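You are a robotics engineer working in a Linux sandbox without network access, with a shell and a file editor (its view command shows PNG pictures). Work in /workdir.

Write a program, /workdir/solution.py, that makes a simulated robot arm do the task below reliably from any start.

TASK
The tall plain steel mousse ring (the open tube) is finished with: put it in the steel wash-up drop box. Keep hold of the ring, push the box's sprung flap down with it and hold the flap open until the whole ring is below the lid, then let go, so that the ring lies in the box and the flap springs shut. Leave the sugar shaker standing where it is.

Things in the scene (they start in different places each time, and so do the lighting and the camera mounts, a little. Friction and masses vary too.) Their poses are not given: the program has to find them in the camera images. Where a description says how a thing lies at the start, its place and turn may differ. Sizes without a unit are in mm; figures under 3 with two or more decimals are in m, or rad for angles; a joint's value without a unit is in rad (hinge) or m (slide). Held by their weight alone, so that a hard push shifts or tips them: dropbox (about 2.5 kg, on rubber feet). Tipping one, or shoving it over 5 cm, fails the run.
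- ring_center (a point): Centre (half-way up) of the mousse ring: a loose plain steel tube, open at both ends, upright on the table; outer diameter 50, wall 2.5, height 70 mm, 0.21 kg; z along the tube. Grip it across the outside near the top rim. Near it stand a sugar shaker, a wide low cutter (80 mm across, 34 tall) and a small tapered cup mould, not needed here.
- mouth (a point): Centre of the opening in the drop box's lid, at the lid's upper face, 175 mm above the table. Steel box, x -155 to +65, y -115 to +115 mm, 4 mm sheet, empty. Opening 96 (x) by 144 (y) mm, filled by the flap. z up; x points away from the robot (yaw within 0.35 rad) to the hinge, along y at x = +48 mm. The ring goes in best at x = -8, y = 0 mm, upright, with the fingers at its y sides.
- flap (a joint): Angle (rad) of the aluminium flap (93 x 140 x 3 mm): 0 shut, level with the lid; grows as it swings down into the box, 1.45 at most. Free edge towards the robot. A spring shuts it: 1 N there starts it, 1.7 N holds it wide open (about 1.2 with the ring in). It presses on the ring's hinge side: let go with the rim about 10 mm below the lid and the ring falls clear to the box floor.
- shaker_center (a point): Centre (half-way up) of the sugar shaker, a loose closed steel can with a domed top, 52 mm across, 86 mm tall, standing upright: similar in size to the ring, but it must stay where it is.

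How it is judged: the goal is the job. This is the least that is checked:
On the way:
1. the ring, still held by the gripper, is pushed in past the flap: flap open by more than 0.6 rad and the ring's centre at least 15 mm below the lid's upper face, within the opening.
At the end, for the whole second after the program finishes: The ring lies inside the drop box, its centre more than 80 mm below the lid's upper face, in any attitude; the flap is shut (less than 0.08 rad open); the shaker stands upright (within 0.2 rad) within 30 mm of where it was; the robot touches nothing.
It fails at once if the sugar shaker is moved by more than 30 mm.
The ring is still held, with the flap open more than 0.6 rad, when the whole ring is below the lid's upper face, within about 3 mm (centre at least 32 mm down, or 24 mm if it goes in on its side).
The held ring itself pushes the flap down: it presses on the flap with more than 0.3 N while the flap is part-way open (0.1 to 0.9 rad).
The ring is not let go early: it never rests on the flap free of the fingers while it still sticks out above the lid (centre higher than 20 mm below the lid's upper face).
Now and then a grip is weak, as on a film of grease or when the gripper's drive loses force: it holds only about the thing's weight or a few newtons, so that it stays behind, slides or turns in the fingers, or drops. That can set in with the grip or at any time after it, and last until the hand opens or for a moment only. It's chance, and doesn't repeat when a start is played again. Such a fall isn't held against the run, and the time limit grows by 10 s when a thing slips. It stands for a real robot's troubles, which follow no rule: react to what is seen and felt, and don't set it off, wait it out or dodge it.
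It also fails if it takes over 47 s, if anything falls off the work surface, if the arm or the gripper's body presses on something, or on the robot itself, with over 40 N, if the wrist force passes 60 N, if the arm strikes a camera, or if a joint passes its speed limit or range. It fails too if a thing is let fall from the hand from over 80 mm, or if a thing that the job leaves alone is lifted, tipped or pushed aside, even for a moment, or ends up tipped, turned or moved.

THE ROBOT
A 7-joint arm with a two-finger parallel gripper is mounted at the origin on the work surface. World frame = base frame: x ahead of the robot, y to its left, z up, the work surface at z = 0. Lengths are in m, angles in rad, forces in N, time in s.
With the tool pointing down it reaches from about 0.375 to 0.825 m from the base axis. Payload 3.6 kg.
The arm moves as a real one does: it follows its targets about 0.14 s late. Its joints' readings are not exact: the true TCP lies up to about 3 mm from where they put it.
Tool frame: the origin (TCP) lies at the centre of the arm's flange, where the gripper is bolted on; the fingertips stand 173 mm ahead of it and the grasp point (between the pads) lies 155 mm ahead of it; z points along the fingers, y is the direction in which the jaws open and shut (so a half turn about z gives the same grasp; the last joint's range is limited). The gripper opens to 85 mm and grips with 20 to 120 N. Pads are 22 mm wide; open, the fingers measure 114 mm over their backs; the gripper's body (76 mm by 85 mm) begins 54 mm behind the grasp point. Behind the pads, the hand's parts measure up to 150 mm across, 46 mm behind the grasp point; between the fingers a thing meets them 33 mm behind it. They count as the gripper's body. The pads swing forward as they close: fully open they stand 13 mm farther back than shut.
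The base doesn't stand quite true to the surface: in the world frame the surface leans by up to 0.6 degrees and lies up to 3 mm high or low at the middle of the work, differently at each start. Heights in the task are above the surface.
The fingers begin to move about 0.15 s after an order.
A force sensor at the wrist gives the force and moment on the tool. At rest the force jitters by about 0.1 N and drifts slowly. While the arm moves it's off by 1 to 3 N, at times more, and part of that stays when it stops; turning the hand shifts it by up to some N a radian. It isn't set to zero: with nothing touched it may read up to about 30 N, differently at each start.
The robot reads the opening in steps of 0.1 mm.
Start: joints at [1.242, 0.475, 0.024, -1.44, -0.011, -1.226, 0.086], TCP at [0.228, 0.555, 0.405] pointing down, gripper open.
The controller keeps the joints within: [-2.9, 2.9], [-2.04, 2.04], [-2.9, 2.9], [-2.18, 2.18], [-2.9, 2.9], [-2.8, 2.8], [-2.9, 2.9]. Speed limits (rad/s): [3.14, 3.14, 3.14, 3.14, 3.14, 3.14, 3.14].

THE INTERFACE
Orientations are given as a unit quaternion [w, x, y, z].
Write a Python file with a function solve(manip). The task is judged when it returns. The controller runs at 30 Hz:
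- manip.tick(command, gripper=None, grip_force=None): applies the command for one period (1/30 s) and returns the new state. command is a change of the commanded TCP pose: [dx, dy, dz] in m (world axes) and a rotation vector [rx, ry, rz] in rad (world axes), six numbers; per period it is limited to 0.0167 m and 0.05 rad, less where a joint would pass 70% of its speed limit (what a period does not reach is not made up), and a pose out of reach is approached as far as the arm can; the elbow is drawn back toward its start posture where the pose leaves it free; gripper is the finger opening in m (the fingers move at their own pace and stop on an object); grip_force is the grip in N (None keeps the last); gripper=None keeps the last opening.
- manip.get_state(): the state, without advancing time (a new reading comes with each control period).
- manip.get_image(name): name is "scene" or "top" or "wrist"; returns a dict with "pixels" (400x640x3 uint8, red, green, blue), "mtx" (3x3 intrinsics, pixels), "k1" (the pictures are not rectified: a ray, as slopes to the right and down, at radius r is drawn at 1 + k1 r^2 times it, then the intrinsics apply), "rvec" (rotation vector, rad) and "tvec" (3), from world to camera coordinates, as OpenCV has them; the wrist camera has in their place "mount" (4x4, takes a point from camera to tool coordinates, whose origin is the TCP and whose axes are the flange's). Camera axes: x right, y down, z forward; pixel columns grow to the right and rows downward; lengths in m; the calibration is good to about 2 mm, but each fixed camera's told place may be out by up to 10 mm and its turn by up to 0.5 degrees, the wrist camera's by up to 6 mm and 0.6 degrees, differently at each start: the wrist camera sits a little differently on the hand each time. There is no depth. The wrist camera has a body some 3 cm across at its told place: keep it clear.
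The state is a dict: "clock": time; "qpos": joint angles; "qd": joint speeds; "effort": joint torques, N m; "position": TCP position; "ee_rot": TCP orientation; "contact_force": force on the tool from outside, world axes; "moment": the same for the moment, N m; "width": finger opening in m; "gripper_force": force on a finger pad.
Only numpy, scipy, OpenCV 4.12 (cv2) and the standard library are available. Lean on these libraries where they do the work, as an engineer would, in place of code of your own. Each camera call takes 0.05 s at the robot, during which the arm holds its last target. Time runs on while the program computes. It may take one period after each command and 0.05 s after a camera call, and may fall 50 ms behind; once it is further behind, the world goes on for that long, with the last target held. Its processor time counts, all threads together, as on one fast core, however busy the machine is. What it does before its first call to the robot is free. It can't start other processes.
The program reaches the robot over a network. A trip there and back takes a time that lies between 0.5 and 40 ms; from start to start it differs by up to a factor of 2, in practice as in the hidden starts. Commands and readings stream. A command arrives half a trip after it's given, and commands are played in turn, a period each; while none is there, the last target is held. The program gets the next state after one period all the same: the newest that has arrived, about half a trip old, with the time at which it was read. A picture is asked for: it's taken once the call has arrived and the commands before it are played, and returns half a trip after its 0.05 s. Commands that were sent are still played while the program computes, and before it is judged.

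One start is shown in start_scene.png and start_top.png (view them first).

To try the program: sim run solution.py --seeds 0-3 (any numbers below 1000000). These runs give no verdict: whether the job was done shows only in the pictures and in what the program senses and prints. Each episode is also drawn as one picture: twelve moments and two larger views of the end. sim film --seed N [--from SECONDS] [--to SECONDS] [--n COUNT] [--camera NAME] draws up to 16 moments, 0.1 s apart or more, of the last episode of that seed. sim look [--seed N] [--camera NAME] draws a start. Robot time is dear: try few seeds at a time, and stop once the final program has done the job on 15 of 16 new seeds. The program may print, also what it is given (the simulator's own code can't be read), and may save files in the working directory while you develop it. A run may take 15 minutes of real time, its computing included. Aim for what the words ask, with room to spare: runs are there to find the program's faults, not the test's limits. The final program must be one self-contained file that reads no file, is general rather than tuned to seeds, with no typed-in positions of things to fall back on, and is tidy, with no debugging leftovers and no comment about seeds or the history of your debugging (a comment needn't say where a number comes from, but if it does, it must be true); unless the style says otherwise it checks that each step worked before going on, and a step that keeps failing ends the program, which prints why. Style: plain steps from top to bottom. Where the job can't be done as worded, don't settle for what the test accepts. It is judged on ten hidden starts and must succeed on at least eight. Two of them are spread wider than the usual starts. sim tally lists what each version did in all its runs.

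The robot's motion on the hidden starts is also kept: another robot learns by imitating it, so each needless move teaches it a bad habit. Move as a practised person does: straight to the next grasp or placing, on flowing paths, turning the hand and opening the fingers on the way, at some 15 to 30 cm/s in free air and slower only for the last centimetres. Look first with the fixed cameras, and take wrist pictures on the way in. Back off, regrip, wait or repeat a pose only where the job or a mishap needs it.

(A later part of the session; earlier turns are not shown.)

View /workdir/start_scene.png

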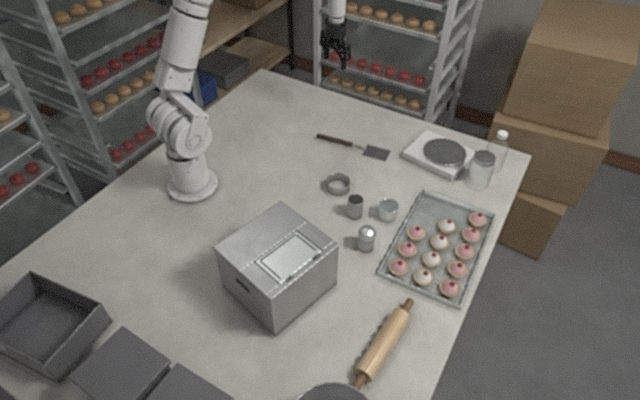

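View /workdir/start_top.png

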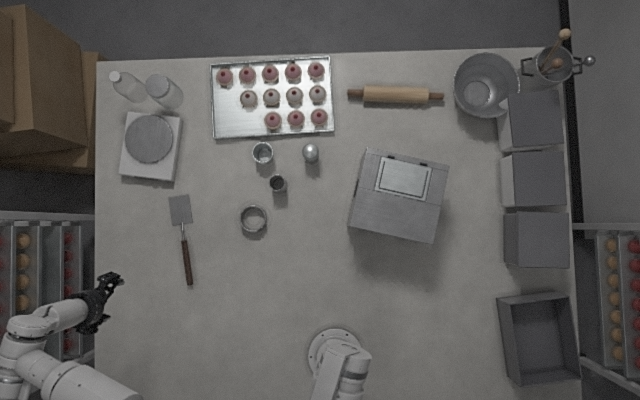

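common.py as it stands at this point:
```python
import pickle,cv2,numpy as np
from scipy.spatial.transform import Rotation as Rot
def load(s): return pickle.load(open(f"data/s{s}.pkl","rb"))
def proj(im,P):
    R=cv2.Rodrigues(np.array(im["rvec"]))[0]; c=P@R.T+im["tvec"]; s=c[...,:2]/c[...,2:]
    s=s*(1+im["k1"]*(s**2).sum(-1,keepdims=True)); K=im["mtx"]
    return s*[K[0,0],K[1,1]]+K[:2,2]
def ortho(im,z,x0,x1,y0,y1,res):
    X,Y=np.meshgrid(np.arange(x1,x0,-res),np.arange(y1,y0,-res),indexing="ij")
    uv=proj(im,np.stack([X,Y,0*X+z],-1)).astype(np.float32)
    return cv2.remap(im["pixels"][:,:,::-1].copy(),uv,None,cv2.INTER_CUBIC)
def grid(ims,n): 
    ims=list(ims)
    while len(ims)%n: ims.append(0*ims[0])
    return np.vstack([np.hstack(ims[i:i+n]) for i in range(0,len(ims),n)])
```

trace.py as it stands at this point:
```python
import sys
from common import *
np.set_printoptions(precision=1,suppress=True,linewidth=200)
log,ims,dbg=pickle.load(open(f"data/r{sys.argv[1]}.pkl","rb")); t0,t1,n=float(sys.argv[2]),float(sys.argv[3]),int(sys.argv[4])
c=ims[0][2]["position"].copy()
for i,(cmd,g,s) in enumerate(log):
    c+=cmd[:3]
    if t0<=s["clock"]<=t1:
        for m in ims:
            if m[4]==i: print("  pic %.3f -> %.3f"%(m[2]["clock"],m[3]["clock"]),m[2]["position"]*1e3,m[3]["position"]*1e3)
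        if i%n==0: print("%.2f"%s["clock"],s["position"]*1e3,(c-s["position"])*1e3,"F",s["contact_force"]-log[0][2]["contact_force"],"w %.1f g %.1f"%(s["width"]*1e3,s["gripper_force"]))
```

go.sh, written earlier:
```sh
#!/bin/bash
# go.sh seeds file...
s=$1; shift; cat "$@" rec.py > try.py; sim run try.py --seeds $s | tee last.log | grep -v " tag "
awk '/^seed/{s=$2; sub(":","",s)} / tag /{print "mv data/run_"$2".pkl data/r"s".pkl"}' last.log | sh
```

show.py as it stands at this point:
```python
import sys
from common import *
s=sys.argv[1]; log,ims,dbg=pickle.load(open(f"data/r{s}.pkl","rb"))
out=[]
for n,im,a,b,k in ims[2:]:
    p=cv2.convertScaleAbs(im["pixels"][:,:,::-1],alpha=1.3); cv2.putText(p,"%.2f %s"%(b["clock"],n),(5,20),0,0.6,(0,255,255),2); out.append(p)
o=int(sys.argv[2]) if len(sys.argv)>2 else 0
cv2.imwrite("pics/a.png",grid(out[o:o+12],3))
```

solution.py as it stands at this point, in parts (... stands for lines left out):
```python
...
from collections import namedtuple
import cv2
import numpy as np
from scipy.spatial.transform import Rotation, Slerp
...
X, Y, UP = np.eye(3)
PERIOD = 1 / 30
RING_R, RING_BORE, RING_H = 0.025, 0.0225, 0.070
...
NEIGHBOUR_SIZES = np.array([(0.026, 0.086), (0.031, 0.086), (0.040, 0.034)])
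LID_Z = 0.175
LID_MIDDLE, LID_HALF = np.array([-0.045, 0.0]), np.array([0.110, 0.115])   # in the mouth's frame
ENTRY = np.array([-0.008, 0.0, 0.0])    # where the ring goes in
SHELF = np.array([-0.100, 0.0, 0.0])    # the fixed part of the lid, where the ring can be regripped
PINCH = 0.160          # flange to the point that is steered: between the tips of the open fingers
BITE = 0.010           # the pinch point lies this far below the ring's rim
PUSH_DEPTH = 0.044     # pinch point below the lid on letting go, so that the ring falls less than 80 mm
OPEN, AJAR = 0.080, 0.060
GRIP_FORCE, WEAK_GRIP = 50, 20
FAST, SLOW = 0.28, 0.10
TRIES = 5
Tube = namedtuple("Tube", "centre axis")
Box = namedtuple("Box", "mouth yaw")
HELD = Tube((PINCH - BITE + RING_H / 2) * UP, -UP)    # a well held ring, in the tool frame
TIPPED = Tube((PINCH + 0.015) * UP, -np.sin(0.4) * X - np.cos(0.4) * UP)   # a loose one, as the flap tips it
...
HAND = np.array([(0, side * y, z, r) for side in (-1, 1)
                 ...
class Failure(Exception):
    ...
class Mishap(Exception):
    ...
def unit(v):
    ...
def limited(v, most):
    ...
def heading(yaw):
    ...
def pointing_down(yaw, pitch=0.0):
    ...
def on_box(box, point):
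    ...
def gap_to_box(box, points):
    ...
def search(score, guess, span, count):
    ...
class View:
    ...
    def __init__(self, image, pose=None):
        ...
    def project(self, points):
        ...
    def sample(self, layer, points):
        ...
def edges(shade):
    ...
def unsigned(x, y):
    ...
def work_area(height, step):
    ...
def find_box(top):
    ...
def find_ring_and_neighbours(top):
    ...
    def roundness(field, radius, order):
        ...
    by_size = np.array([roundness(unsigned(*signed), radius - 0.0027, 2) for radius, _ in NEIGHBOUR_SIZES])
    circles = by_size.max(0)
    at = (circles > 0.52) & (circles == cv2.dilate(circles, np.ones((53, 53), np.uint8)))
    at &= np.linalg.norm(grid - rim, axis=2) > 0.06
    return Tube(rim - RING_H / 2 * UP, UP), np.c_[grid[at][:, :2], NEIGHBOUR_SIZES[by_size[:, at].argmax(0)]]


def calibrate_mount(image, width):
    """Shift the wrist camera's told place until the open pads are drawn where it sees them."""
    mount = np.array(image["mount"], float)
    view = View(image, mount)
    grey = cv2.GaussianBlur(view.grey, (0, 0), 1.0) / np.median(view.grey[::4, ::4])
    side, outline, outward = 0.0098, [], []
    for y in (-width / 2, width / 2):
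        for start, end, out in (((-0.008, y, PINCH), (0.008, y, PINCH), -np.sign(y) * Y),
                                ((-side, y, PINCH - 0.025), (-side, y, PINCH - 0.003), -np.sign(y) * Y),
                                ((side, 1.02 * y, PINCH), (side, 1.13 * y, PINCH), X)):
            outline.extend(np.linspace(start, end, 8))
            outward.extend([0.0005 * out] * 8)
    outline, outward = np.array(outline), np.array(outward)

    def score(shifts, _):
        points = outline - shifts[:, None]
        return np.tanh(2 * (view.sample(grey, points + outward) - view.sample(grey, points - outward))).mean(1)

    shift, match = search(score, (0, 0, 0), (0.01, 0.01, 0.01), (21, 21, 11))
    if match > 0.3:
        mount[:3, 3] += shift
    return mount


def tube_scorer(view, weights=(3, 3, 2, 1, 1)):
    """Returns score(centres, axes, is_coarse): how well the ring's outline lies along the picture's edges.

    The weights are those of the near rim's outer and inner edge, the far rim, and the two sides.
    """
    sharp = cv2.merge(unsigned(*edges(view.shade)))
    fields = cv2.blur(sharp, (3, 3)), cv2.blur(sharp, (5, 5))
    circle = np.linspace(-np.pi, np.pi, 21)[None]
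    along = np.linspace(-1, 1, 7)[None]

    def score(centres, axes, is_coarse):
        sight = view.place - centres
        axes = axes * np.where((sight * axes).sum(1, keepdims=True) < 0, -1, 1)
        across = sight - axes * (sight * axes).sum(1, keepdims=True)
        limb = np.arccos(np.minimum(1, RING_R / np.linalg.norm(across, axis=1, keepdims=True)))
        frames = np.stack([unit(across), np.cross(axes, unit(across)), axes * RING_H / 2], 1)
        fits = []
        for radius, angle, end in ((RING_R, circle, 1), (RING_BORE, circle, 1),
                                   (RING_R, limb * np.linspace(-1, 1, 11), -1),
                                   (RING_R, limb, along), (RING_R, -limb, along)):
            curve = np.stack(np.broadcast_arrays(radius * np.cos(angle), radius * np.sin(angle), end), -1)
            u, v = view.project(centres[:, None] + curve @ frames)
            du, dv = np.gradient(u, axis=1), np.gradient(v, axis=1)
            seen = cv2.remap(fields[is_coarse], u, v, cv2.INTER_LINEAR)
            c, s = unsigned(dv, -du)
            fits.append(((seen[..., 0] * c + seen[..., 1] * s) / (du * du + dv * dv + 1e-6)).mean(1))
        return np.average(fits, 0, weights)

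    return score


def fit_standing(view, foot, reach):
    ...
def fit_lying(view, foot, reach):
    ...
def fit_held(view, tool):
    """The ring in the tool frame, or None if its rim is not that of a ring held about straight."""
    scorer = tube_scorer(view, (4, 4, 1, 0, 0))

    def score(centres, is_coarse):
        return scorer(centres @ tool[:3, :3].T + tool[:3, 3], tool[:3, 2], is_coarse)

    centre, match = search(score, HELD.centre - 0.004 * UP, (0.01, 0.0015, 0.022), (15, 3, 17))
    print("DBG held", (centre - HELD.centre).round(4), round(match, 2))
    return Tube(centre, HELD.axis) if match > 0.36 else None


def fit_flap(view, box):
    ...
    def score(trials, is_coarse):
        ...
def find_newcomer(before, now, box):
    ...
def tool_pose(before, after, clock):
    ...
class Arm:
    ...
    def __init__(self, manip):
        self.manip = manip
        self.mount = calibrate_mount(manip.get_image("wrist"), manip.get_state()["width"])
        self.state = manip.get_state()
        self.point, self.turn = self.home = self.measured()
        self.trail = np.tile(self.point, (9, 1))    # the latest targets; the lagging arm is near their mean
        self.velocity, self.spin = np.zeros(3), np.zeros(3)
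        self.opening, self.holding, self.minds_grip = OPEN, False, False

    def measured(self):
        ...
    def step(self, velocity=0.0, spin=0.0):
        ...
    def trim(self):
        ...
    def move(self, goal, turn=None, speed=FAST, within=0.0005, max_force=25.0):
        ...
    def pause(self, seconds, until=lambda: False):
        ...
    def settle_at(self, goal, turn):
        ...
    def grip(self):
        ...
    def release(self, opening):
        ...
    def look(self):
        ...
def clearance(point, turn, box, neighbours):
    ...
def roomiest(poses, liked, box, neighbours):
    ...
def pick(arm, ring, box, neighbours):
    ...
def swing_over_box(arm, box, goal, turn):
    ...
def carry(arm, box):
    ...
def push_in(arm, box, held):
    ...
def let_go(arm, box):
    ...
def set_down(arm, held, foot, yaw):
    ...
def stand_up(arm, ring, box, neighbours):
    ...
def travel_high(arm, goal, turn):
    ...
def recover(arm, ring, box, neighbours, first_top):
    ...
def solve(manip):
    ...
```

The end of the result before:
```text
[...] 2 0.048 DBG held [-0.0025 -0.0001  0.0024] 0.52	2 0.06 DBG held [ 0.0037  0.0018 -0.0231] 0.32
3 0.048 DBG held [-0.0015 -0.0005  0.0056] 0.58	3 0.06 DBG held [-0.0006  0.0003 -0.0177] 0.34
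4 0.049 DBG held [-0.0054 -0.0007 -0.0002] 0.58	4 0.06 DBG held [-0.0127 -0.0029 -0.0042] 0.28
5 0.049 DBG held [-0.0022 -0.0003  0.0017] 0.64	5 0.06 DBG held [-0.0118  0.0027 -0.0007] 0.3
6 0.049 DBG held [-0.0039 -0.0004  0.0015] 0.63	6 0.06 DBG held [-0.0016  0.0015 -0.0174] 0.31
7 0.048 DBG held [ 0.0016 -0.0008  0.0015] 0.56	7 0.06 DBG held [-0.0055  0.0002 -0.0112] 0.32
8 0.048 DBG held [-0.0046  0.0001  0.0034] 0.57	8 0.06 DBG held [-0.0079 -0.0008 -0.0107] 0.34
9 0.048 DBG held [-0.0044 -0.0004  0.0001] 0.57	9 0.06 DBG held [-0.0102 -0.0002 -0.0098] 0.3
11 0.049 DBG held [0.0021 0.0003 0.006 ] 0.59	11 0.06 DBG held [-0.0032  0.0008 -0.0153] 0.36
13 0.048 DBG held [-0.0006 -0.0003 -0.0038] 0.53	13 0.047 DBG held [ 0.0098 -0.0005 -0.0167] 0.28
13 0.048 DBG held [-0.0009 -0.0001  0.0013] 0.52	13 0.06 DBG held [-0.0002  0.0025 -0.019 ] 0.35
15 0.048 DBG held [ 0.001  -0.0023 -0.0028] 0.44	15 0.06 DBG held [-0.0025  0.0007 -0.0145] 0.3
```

```bash
cd /workdir; cat > v9.py <<'E'
from common import *
src=open("solution.py").read()
D=[pickle.load(open(f"data/r{s}.pkl","rb"))[1] for s in (0,1,2,3,4,5,6,7,8,9,11,13,15)]
def test(name,*reps):
    t=src.replace('print("DBG held", (centre - HELD.centre).round(4), round(match, 2))','return match')
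    for a,b in reps: assert a in t,a; t=t.replace(a,b)
    g={}; exec(t,g); P=[];N=[]
    for ims in D:
        mount=g["calibrate_mount"](ims[1][1],0.0854)
        for n,im,a,b,_ in ims[2:]:
            if n=="top" or b["width"]>.07: continue
            T=g["tool_pose"](a,b,b["clock"]-0.05); m=g["fit_held"](g["View"](im,T@mount),T)
            (N if b["width"]>.055 or abs(b["clock"]-10.433)<.01 else P).append(round(m,2))
    print(name,sorted(P)[:5],sorted(N)[-5:])
F="fields = cv2.blur(sharp, (3, 3)), cv2.blur(sharp, (5, 5))"
hp=lambda k:(F,f"sharp -= cv2.blur(sharp,({k},{k}))\n    "+F)
th=("0.03 ** 2","0.015 ** 2"); ro=("(4, 4, 1, 0, 0)","(1,1,0,0,0)"); mo=("np.pi, 21)","np.pi, 37)")
test("base");test("rim",ro);test("more",ro,mo);test("th",ro,mo,th);test("hp",ro,mo,hp(21));test("hp th",ro,mo,hp(21),th);test("hp41",ro,mo,hp(41));test("hp41 far",mo,hp(41))
E
python3 v9.py
```

```text
base [0.44, 0.52, 0.52, 0.53, 0.55] [0.34, 0.34, 0.34, 0.35, 0.36]
rim [0.48, 0.52, 0.55, 0.55, 0.56] [0.38, 0.38, 0.38, 0.39, 0.41]
more [0.49, 0.55, 0.55, 0.56, 0.57] [0.35, 0.36, 0.37, 0.37, 0.38]
th [0.53, 0.59, 0.6, 0.61, 0.61] [0.38, 0.38, 0.39, 0.4, 0.41]
hp [0.22, 0.26, 0.27, 0.28, 0.28] [0.14, 0.14, 0.16, 0.16, 0.17]
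hp th [0.22, 0.25, 0.27, 0.29, 0.3] [0.15, 0.15, 0.16, 0.16, 0.16]
hp41 [0.32, 0.37, 0.38, 0.39, 0.39] [0.23, 0.23, 0.24, 0.25, 0.25]
hp41 far [0.29, 0.37, 0.37, 0.38, 0.39] [0.2, 0.2, 0.21, 0.21, 0.22]
```

```bash
cd /workdir; sed -i 's/(4, 4, 1, 0, 0)/(1, 1, 0, 0, 0)/; s/np.pi, 21)/np.pi, 33)/; s/match > 0.36 else None/match > 0.4 else None/' solution.py
echo '_when=lambda p,g,gap:p[2]-g[2]>0.002; _for=9; _w=0.0495' > hF.py
./go.sh 10 solution.py hook.py hA.py;./go.sh 15 solution.py hook.py hE.py; ./go.sh 12 solution.py hook.py hF.py;  ./go.sh 16-21 solution.py
```

```text
seed 10: ran (29.02 s, 0.51 s of it while the program computed)
  peaks (forces smoothed over 0.04 s; joint_speed as a share of its limit): {'wrist_N': 19.22, 'joint_speed': 0.67}
  printed:
    DBG stand [ 0.0002 -0.0028  0.0003] 0.63 clear 0.074
    HOOK at 3.67
    At 3.9 s: the grip has gone weak.
    At 4.2 s: the ring slipped out of the fingers.
    DBG again [0.4342 0.2662 0.0366] 0.05 5.0
    DBG lost [0.492 0.31  0.   ] (Tube(centre=array([0.49575  , 0.2933125, 0.0396875]), axis=array([0., 0., 1.])), 0.2573989823460579) (Tube(centre=array([0.487875 , 0.3030625, 0.025    ]), axis=array([0.87409034, 0.48576339, 0.        ])), 0.6168849244713783) 9.825
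    DBG standup clear 0.0033024359597266083
    DBG flap [ 0.003  -0.0022 -0.0013] 0.76
    DBG held [ 0.0016 -0.0002  0.0012] 0.64
    DBG held [ 0.0021 -0.0001  0.0008] 0.68
    DBG shut 0.85
    The ring is in the box and the flap is shut.
seed 10 drawn, picture: /workdir/pics/film_44_10.png
1 run
seed 15: ran (18.95 s, 0.13 s of it while the program computed)
  peaks (forces smoothed over 0.04 s; joint_speed as a share of its limit): {'wrist_N': 11.86, 'joint_speed': 0.28}
  printed:
    DBG stand [-0.003  -0.0047 -0.0081] 0.59 clear 0.067
    DBG flap [-0.0011 -0.0045 -0.0078] 0.71
    DBG held [ 0.0028  0.0001 -0.0049] 0.51
    HOOK at 7.02
    DBG held [ 0.0043 -0.0002 -0.0219] 0.31
    At 8.4 s: the flap has pushed the ring out of place in the fingers.
    DBG held [0.0044 0.0026 0.0132] 0.24
    At 12.3 s: the ring slipped out of the fingers.
    DBG again [ 0.5033 -0.0791  0.0259] 0.05 13.6083
    Stopped: the ring is not to be seen any more: it may have fallen into the box.
seed 15 drawn, picture: /workdir/pics/film_45_15.png
1 run
seed 12: ran (28.3 s, 0.45 s of it while the program computed)
  peaks (forces smoothed over 0.04 s; joint_speed as a share of its limit): {'wrist_N': 13.53, 'joint_speed': 0.69}
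  printed:
    DBG stand [-0.0034 -0.0069 -0.0053] 0.56 clear 0.024
    HOOK at 3.73
    At 4.0 s: the grip has gone weak.
    DBG again [0.528  0.3058 0.0294] 0.13 7.6583
    DBG lost [0.516 0.43  0.   ] (Tube(centre=array([0.538125 , 0.4234375, 0.0434375]), axis=array([0., 0., 1.])), 0.21204183101654053) (Tube(centre=array([0.51975  , 0.4046875, 0.025    ]), axis=array([ 0.51410274, -0.85772861,  0.        ])), 0.4555611138542493) 12.6833
    DBG standup clear 0.04189801843821635
    Stopped: the arm does not reach its goal.
seed 12 drawn, picture: /workdir/pics/film_46_12.png
1 run
seed 16: ran (6.3 s, 0.14 s of it while the program computed)
  peaks (forces smoothed over 0.04 s; joint_speed as a share of its limit): {'wrist_N': 58.14, 'joint_speed': 0.15}
  printed:
    DBG stand [ 0.0054  0.0071 -0.0016] 0.55 clear 0.019
    At 4.0 s: the hand or the ring ran into something.
    At 4.2 s: the hand or the ring ran into something.
    At 4.4 s: the hand or the ring ran into something.
    At 4.9 s: the hand or the ring ran into something.
    At 5.0 s: the hand or the ring ran into something.
    Stopped: 5 tries have failed.
seed 17: ran (10.76 s, 0.14 s of it while the program computed)
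  peaks (forces smoothed over 0.04 s; joint_speed as a share of its limit): {'wrist_N': 15.28, 'joint_speed': 0.18}
  printed:
    DBG stand [ 0.0116 -0.0109 -0.0003] 0.64 clear 0.074
    DBG flap [ 0.0112 -0.0118 -0.0013] 0.78
    DBG held [-0.0003 -0.0002 -0.0013] 0.66
    DBG held [-0.0004 -0.0004 -0.0011] 0.68
    DBG shut 0.81
    The ring is in the box and the flap is shut.
seed 18: stopped at 4.52 s: the force at the wrist passed 60 N (4.52 s, 0.17 s of it while the program computed)
  peaks (forces smoothed over 0.04 s; joint_speed as a share of its limit): {'wrist_N': 60.11, 'joint_speed': 0.16}
  printed:
    DBG stand [-0.0013 -0.0062 -0.0009] 0.57 clear 0.026
    At 4.0 s: the hand or the ring ran into something.
    At 4.3 s: the hand or the ring ran into something.
    At 4.4 s: the hand or the ring ran into something.
seed 19: ran (6.0 s, 0.15 s of it while the program computed)
  peaks (forces smoothed over 0.04 s; joint_speed as a share of its limit): {'wrist_N': 60.0, 'joint_speed': 0.18}
  printed:
    DBG stand [-0.006  -0.0105 -0.0044] 0.61 clear 0.033
    At 4.4 s: the hand or the ring ran into something.
    At 4.7 s: the hand or the ring ran into something.
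    At 4.9 s: the hand or the ring ran into something.
    At 5.4 s: the hand or the ring ran into something.
    At 5.5 s: the hand or the ring ran into something.
    Stopped: 5 tries have failed.
seed 20: ran (10.87 s, 0.13 s of it while the program computed)
  peaks (forces smoothed over 0.04 s; joint_speed as a share of its limit): {'wrist_N': 16.66, 'joint_speed': 0.56}
  printed:
    DBG stand [ 0.0026  0.0056 -0.0047] 0.57 clear 0.034
    DBG flap [-0.0019  0.0099  0.0038] 0.64
    DBG held [ 0.0006 -0.0002 -0.0038] 0.61
    DBG held [ 0.0004 -0.0001 -0.0037] 0.65
    DBG shut 0.73
    The ring is in the box and the flap is shut.
seed 21: ran (10.39 s, 0.13 s of it while the program computed)
  peaks (forces smoothed over 0.04 s; joint_speed as a share of its limit): {'wrist_N': 15.06, 'joint_speed': 0.22}
  printed:
    DBG stand [-0.009  -0.0124 -0.0009] 0.71 clear 0.019
    DBG flap [-0.0094 -0.0088  0.0003] 0.77
    DBG held [ 0.0003 -0.0005 -0.0016] 0.59
    DBG held [ 0.0007 -0.0003 -0.0018] 0.64
    DBG shut 0.8
    The ring is in the box and the flap is shut.
seed 16 drawn, picture: /workdir/pics/film_52_16.png
seed 17 drawn, picture: /workdir/pics/film_52_17.png
seed 18 drawn, picture: /workdir/pics/film_52_18.png
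seed 19 drawn, picture: /workdir/pics/film_52_19.png
seed 20 drawn, picture: /workdir/pics/film_52_20.png
seed 21 drawn, picture: /workdir/pics/film_52_21.png
6 run
```

```bash
cd /workdir; python3 trace.py 16 3.4 4.3 1; echo; python3 trace.py 12 3.7 7.7 4; echo; python3 trace.py 15 8.3 12.6 5; cat > q.py <<'E'
import sys
from common import *
np.set_printoptions(precision=2,suppress=True,linewidth=200)
log,ims,_=pickle.load(open(f"data/r{sys.argv[1]}.pkl","rb"))
for c,g,s in log[::int(sys.argv[3])]:
    if s["clock"]>float(sys.argv[2]): print("%.1f"%s["clock"],s["qpos"],s["position"],"%.2f"%abs(s["qd"]).max())
E
python3 q.py 12 12 20; echo; python3 q.py 10 10 25; python3 show.py 15; sim film --seed 15 --from 7 --to 13.5 --n 12 --camera wrist
```

View /workdir/pics/a.png

```text
3.41 [505.1 218.1 215.8] [-1.2 -0.5 -1.6] F [-1.9  0.5  0.4] w 68.6 g 0.0
3.44 [505.2 218.1 215.6] [-1.2 -0.5 -1.4] F [-1.7  0.6  0.3] w 63.9 g 0.0
3.48 [505.1 218.1 215.4] [-1.2 -0.5 -1.2] F [-1.9  0.8 -0.1] w 59.0 g 0.0
3.51 [505.1 218.1 215.2] [-1.2 -0.5 -1.1] F [-1.7  0.7 -0.2] w 54.1 g 0.0
3.54 [505.2 218.  215.2] [-1.2 -0.4 -1. ] F [-4.5  1.6 29.5] w 49.1 g 36.0
3.58 [505.7 218.2 215.4] [-1.7 -0.6 -0.2] F [-1.6  1.6 15.3] w 48.7 g 53.2
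3.61 [505.7 218.3 215.4] [-1.7 -0.7  1.8] F [-1.6  0.8 12.1] w 48.7 g 53.0
3.64 [505.8 218.4 215.4] [-1.8 -0.8  4.8] F [-1.7  1.  16.8] w 48.7 g 53.3
3.67 [505.7 218.4 215.5] [-1.8 -0.8  8.7] F [-1.5  0.5  7.5] w 48.7 g 52.5
3.71 [505.7 218.3 215.6] [-1.8 -0.7 13.6] F [-1.4  0.6 -2.3] w 48.7 g 51.8
3.74 [505.6 218.2 216.3] [-1.6 -0.6 11.9] F [-1.4  0.8 -3.6] w 48.7 g 51.9
3.77 [505.2 218.  218.2] [-1.2 -0.3  8. ] F [-1.2  0.6 -2.7] w 48.7 g 52.0
3.81 [504.5 217.7 220.7] [-0.4 -0.1  2.5] F [-1.9  0.5 -1.9] w 48.7 g 52.0
3.84 [503.9 217.5 222.6] [ 0.3  0.2 -3.5] F [-1.2  0.4 -1. ] w 48.7 g 52.0
3.88 [503.7 217.5 223.5] [ 0.7  0.3 -8.3] F [-3.  -0.2 -1.1] w 48.7 g 52.0
3.91 [503.9 217.8 223.5] [  0.7   0.  -11.6] F [-1.9 -0.1 -1.8] w 48.7 g 52.0
3.94 [504.2 218.2 223.1] [  0.7  -0.3 -13.9] F [-3.3  0.6 -2.1] w 48.7 g 52.0
3.98 [505.  218.8 222.4] [  0.1  -0.8 -14.9] F [-1.5  0.4 -0.3] w 48.7 g 52.0
4.01 [505.8 219.4 220.5] [ -0.6  -1.4 -13.7] F [-2.   0.7 -1.8] w 48.7 g 52.0
4.04 [506.4 219.9 218.1] [ -1.2  -1.9 -11. ] F [-1.   1.6 -2.4] w 48.7 g 52.0
4.08 [506.5 220.  215.7] [-1.3 -2.  -7.4] F [-1.7  0.6 -3. ] w 48.7 g 52.0
4.11 [506.7 220.1 215.2] [-1.5 -2.2 -4.6] F [-2.9  4.1 28.9] w 48.7 g 54.8
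4.14 [506.6 220.4 215.2] [-1.2 -2.2 -5.4] F [-5.5  0.7 31.6] w 48.7 g 55.3
4.17 [506.6 220.8 215.2] [-0.7 -2.  -7.3] F [-4.8 -0.6 26.8] w 48.7 g 54.8
4.21 [506.6 221.2 215.2] [-0.4 -2.  -8.7] F [-3.  -2.7 25.5] w 48.7 g 54.6
4.24 [506.7 221.1 215.2] [-0.4 -1.8 -9.1] F [-6.2 -0.6 29.8] w 48.7 g 54.9
4.28 [506.8 221.1 215.2] [-0.5 -1.6 -8.5] F [-8.3 -1.1 33.6] w 48.7 g 55.1

3.77 [558.5 330.6 218.9] [ 2.1 -0.2 37.6] F [-0.9 -0.3 -3. ] w 48.1 g 52.9
3.90 [558.4 330.4 244.8] [ 2.5  0.1 46.2] F [-0.5  1.5 -3.5] w 48.1 g 52.9
4.03 [559.5 330.9 278.7] [ 1.  -5.8 37.3] F [-0.4  2.1  1.6] w 49.5 g 0.0
4.17 [559.2 328.  306.5] [ 1.1 -6.7 19.4] F [-0.7  1.2  0.8] w 49.5 g 0.0
4.30 [559.3 323.6 321.7] [ 1.1 -3.  -1.8] F [-0.1  1.3  1. ] w 49.5 g 0.0
4.43 [559.9 321.6 323.3] [  0.7   1.1 -22.1] F [-0.4  0.7  0.3] w 49.5 g 0.0
4.57 [560.4 323.3 311.5] [  0.4   1.8 -30.2] F [-0.5  0.6  0.8] w 49.5 g 0.0
4.70 [560.7 324.8 290.5] [  0.2   2.4 -29.1] F [0.4 0.5 0.4] w 49.5 g 0.0
4.83 [561.  326.5 269.6] [ -0.3   2.6 -26.6] F [-0.4  0.3  0.8] w 49.5 g 0.0
4.97 [560.6 328.9 250.2] [ -0.1   1.3 -16.1] F [-0.2  0.6  0.3] w 49.5 g 0.0
5.10 [560.1 330.6 238.4] [ 0.4 -0.2 -5.4] F [-0.6  0.4 -0.6] w 49.5 g 0.0
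5.23 [559.9 331.4 235.2] [ 0.6 -1.  -2.3] F [-0.3  0.9  0.3] w 49.5 g 0.0
5.37 [559.5 332.2 234.8] [ 1.  -1.7 -3.8] F [-0.2  0.8  0.1] w 49.5 g 0.0
5.50 [559.2 332.6 233.3] [ 1.2 -2.2 -5. ] F [-0.1  0.6  0.1] w 49.5 g 0.0
5.63 [559.4 332.2 230.7] [ 1.1 -1.8 -5. ] F [-0.1  1.  -0.1] w 49.5 g 0.0
5.77 [559.6 331.8 227.9] [ 0.8 -1.4 -5. ] F [-0.3  0.9  0.2] w 49.5 g 0.0
5.90 [559.8 331.6 225.3] [ 0.7 -1.2 -4.9] F [-0.   0.7 -0.2] w 49.5 g 0.0
6.03 [559.9 331.5 222.6] [ 0.6 -1.1 -4.9] F [-0.1  0.9  0.2] w 49.5 g 0.0
6.17 [559.9 331.4 219.9] [ 0.6 -1.  -4.9] F [-0.1  0.8  0.6] w 49.5 g 0.0
6.30 [559.9 331.4 217.3] [ 0.6 -1.  -4.9] F [-0.5  0.7  0.2] w 49.5 g 0.0
6.43 [559.9 331.4 214.6] [ 0.6 -1.  -4.9] F [ 0.1  0.4 -0.2] w 49.5 g 0.0
6.57 [559.9 331.4 211.9] [ 0.6 -1.  -4.9] F [-0.5  0.5  0.1] w 49.5 g 0.0
6.70 [560.1 331.3 209.6] [ 0.4 -0.9 -1.2] F [ 0.2 -0.1  1.9] w 49.5 g 0.6
6.83 [560.  331.3 208.9] [ 0.5 -0.9 -0.5] F [ 0.3 -0.   2. ] w 49.5 g 0.7
6.97 [559.9 331.4 208.8] [ 0.5 -1.  -0.4] F [0.6 0.5 0.6] w 59.0 g 0.2
7.10 [559.9 331.6 208.7] [ 0.6 -1.2 -0.3] F [0.5 0.4 0.3] w 77.6 g 0.3
7.23 [559.6 331.6 208.5] [ 0.9 -1.3  9.8] F [0.1 0.8 0.4] w 80.1 g 0.0
7.37 [558.6 330.7 213.3] [ 2.2 -0.6 22.5] F [-0.2  0.3 -0.7] w 80.1 g 0.0
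7.50 [559.2 330.5 230.1] [ 2.2 -0.3 12.4] F [0.4 0.8 1. ] w 80.1 g 0.0
  pic 7.567 -> 7.658 [559.8 330.8 237.1] [560.3 331.1 242.1]

8.35 [ 517.9 -313.6  287.5] [-3.2 -1.3 -8.8] F [ 0.4 -1.1  2.7] w 49.5 g 1.0
  pic 8.350 -> 8.442 [ 517.9 -313.6  287.5] [ 516.6 -313.8  284.3]
8.61 [ 515.9 -314.4  282.9] [-1.7 -0.7 10. ] F [0.3 0.3 2. ] w 49.5 g 0.9
8.78 [ 513.4 -314.8  292.8] [ 1.  -0.5 38.8] F [-1.4 -1.6 -1.1] w 49.5 g 0.7
8.94 [ 514.1 -316.1  330.4] [ 1.   0.7 47.7] F [-0.8 -1.4  0.3] w 49.5 g 0.3
9.11 [ 515.7 -315.9  375.4] [ 0.1  0.5 39.3] F [ 1.8 -1.5  0. ] w 49.5 g 0.0
9.28 [ 515.8 -315.9  412.3] [-12.4   4.7  27.2] F [ 0.9 -1.6  0.7] w 49.5 g 0.0
9.44 [ 504.7 -312.   439.4] [-31.7  10.5   9.3] F [ 2.  -2.5 -0. ] w 49.5 g 0.0
  pic 9.575 -> 9.675 [ 482.7 -304.8  450.1] [ 463.7 -299.5  450.8]
9.71 [ 459.1 -298.3  450.8] [-13.    5.4  -6.6] F [-0.6 -1.6  0.3] w 49.5 g 0.0
9.88 [ 448.2 -294.5  447.6] [  2.9   0.1 -16.8] F [ 0.8 -1.9  0.5] w 49.5 g 0.0
10.04 [ 450.7 -295.6  436.5] [ 25.4  -6.7 -21.8] F [ 0.7 -1.3  0.3] w 49.5 g 0.0
10.21 [ 474.2 -301.2  420.4] [ 17.8  -5.9 -17.9] F [ 0.5 -2.5 -0.4] w 49.5 g 0.0
10.38 [ 490.2 -305.7  407.7] [ 5.3 -2.8 -8.6] F [ 0.8 -1.6 -0.4] w 49.5 g 0.0
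10.54 [ 495.  -307.7  403.9] [ 0.4 -0.9 -4.8] F [ 0.5 -1.7 -0.3] w 49.5 g 0.0
10.71 [ 495.8 -308.4  403.5] [-0.3 -0.2 -5.5] F [ 0.8 -1.8 -0.3] w 49.5 g 0.0
10.88 [ 496.5 -309.1  402. ] [ -1.4   0.2 -18.9] F [ 0.6 -1.5  0.3] w 49.5 g 0.0
11.04 [ 496.5 -309.4  389.4] [ -1.8   0.7 -10.1] F [ 0.6 -1.3 -1.1] w 49.5 g 0.0
11.21 [ 495.8 -309.3  384.1] [-1.1  0.5 -4.8] F [ 0.6 -1.6  0.1] w 49.5 g 0.0
11.38 [ 495.6 -309.2  383.2] [-0.9  0.4 -6.5] F [ 0.9 -2.2 -0.2] w 49.5 g 0.0
11.54 [ 495.5 -309.1  380.8] [-0.8  0.3 -7.4] F [ 0.6 -1.3 -0.1] w 49.5 g 0.0
11.71 [ 495.5 -309.1  377.4] [-0.8  0.3 -7.3] F [ 0.5 -1.6 -0.4] w 49.5 g 0.0
11.88 [ 495.5 -309.1  374. ] [-0.8  0.3 -7.3] F [ 0.9 -1.9 -0.4] w 49.5 g 0.0
12.04 [ 495.5 -309.1  370.6] [-0.8  0.3 -7.3] F [ 0.3 -1.7 -0.2] w 49.5 g 0.0
12.21 [ 495.5 -309.1  367.3] [-0.8  0.3 -7.3] F [ 0.6 -2.3 -0.1] w 49.5 g 0.0
12.38 [ 495.5 -309.1  364. ] [-0.8  0.3 -5.9] F [ 0.7 -1.9 -0.3] w 30.0 g 0.0
12.54 [ 495.5 -309.   362. ] [-0.8  0.3 -4. ] F [ 0.4 -1.8 -0.2] w 15.9 g 0.0
13.0 [ 0.75  0.64  0.03 -1.26 -0.02 -1.23  0.08] [0.51 0.43 0.36] 0.00
13.7 [ 0.78  0.65 -0.07 -1.27  0.04 -1.23  0.51] [0.52 0.41 0.36] 1.15
14.4 [ 0.83  0.67 -0.21 -1.25  0.14 -1.24  1.28] [0.53 0.39 0.36] 1.14
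15.0 [ 0.82  0.74 -0.22 -1.35  0.16 -1.07  1.6 ] [0.53 0.39 0.28] 0.42
15.7 [ 0.79  0.78 -0.16 -1.4   0.13 -0.98  1.64] [0.53 0.39 0.23] 0.07
16.4 [ 0.77  0.83 -0.11 -1.44  0.1  -0.88  1.66] [0.53 0.39 0.19] 0.05
17.0 [ 0.75  0.81 -0.08 -1.44  0.07 -0.9   1.68] [0.53 0.39 0.2 ] 0.33
17.7 [ 0.7   0.6  -0.05 -1.42  0.03 -1.12  1.56] [0.52 0.36 0.34] 0.63
18.4 [ 0.49  0.35 -0.06 -1.69  0.02 -1.1   1.05] [0.49 0.18 0.39] 0.85
19.0 [ 0.22  0.19 -0.13 -1.79  0.02 -1.16  0.42] [ 0.45 -0.    0.43] 1.02
19.7 [-0.09  0.17 -0.21 -1.75  0.04 -1.22 -0.27] [ 0.41 -0.16  0.45] 1.16
20.4 [-0.34  0.2  -0.23 -1.72  0.04 -1.13 -0.7 ] [ 0.37 -0.28  0.45] 0.83
21.0 [ 0.17  0.02 -0.58 -2.17 -0.55 -0.45  0.3 ] [ 0.32 -0.22  0.41] 2.06
21.7 [ 0.7   0.59 -1.2  -2.18  0.55  0.04 -0.19] [ 0.34 -0.2   0.35] 1.84
22.4 [ 0.68  0.68 -1.13 -2.18  1.09  0.29 -0.47] [ 0.35 -0.18  0.33] 0.78
23.0 [ 0.68  0.55 -1.08 -2.18  1.29  0.38 -0.75] [ 0.34 -0.18  0.34] 0.10
23.7 [ 0.72  0.55 -1.13 -2.18  1.35  0.36 -0.81] [ 0.33 -0.18  0.34] 0.07
24.4 [ 0.75  0.55 -1.17 -2.18  1.4   0.34 -0.85] [ 0.33 -0.17  0.34] 0.05
25.0 [ 0.77  0.56 -1.19 -2.18  1.43  0.32 -0.88] [ 0.33 -0.17  0.35] 0.04
25.7 [ 0.78  0.57 -1.21 -2.18  1.45  0.31 -0.89] [ 0.32 -0.17  0.35] 0.02
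26.4 [ 0.78  0.57 -1.22 -2.18  1.46  0.3  -0.91] [ 0.32 -0.17  0.35] 0.02

10.2 [ 0.7   0.5  -0.08 -1.53  0.04 -1.11  0.06] [0.49 0.31 0.36] 0.00
11.1 [ 0.6   0.76  0.01 -1.27  0.02 -1.43  0.11] [0.55 0.34 0.29] 0.32
11.9 [ 0.6   0.84  0.04 -1.31  0.01 -1.34  0.12] [0.55 0.34 0.22] 0.09
12.8 [ 0.58  0.89  0.05 -1.33 -0.01 -1.26  0.13] [0.55 0.34 0.17] 0.02
13.6 [ 0.57  0.75  0.07 -1.27 -0.01 -1.46  0.14] [0.55 0.34 0.29] 0.32
14.4 [ 0.38  0.48 -0.08 -1.5   0.02 -1.39  0.07] [0.54 0.13 0.39] 0.32
15.2 [ 0.07  0.36 -0.19 -1.53  0.02 -1.36 -0.1 ] [ 0.51 -0.09  0.45] 0.41
16.1 [-0.19  0.37 -0.27 -1.52  0.03 -1.18 -0.08] [ 0.48 -0.25  0.45] 1.25
16.9 [ 0.53  0.57 -0.8  -1.86 -0.6  -0.75  1.45] [ 0.48 -0.15  0.39] 1.58
17.8 [ 0.59  0.97 -0.91 -1.73 -0.6  -0.99  2.11] [ 0.53 -0.13  0.33] 0.09
18.6 [ 0.55  0.96 -0.84 -1.75 -0.67 -1.    2.2 ] [ 0.53 -0.13  0.3 ] 0.08
19.4 [ 0.52  0.94 -0.77 -1.77 -0.73 -1.01  2.26] [ 0.53 -0.13  0.29] 0.07
20.2 [ 0.49  0.9  -0.71 -1.78 -0.77 -1.04  2.29] [ 0.53 -0.13  0.29] 0.31
21.1 [-0.08  0.45 -0.3  -1.57 -0.15 -1.14  1.53] [ 0.5  -0.24  0.41] 0.99
21.9 [-0.31  0.44 -0.15 -1.51  0.07 -1.19  1.34] [ 0.5  -0.27  0.4 ] 0.14
22.8 [-0.34  0.44 -0.12 -1.54  0.05 -1.17  1.35] [ 0.49 -0.27  0.39] 0.04
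23.6 [-0.43  0.43  0.03 -1.39 -0.02 -1.32  0.92] [ 0.52 -0.28  0.45] 1.17
24.4 [-0.54  0.51  0.23 -1.25 -0.12 -1.38  0.02] [ 0.58 -0.29  0.45] 0.50
25.4 [-0.51  0.58  0.18 -1.36 -0.11 -1.21 -0.07] [ 0.58 -0.3   0.37] 0.21
26.3 [-0.48  0.66  0.13 -1.44 -0.09 -1.04 -0.09] [ 0.58 -0.29  0.29] 0.03
27.1 [-0.47  0.6   0.11 -1.37 -0.08 -1.18 -0.1 ] [ 0.58 -0.3   0.35] 0.41
picture: /workdir/pics/part_1_15.png
```

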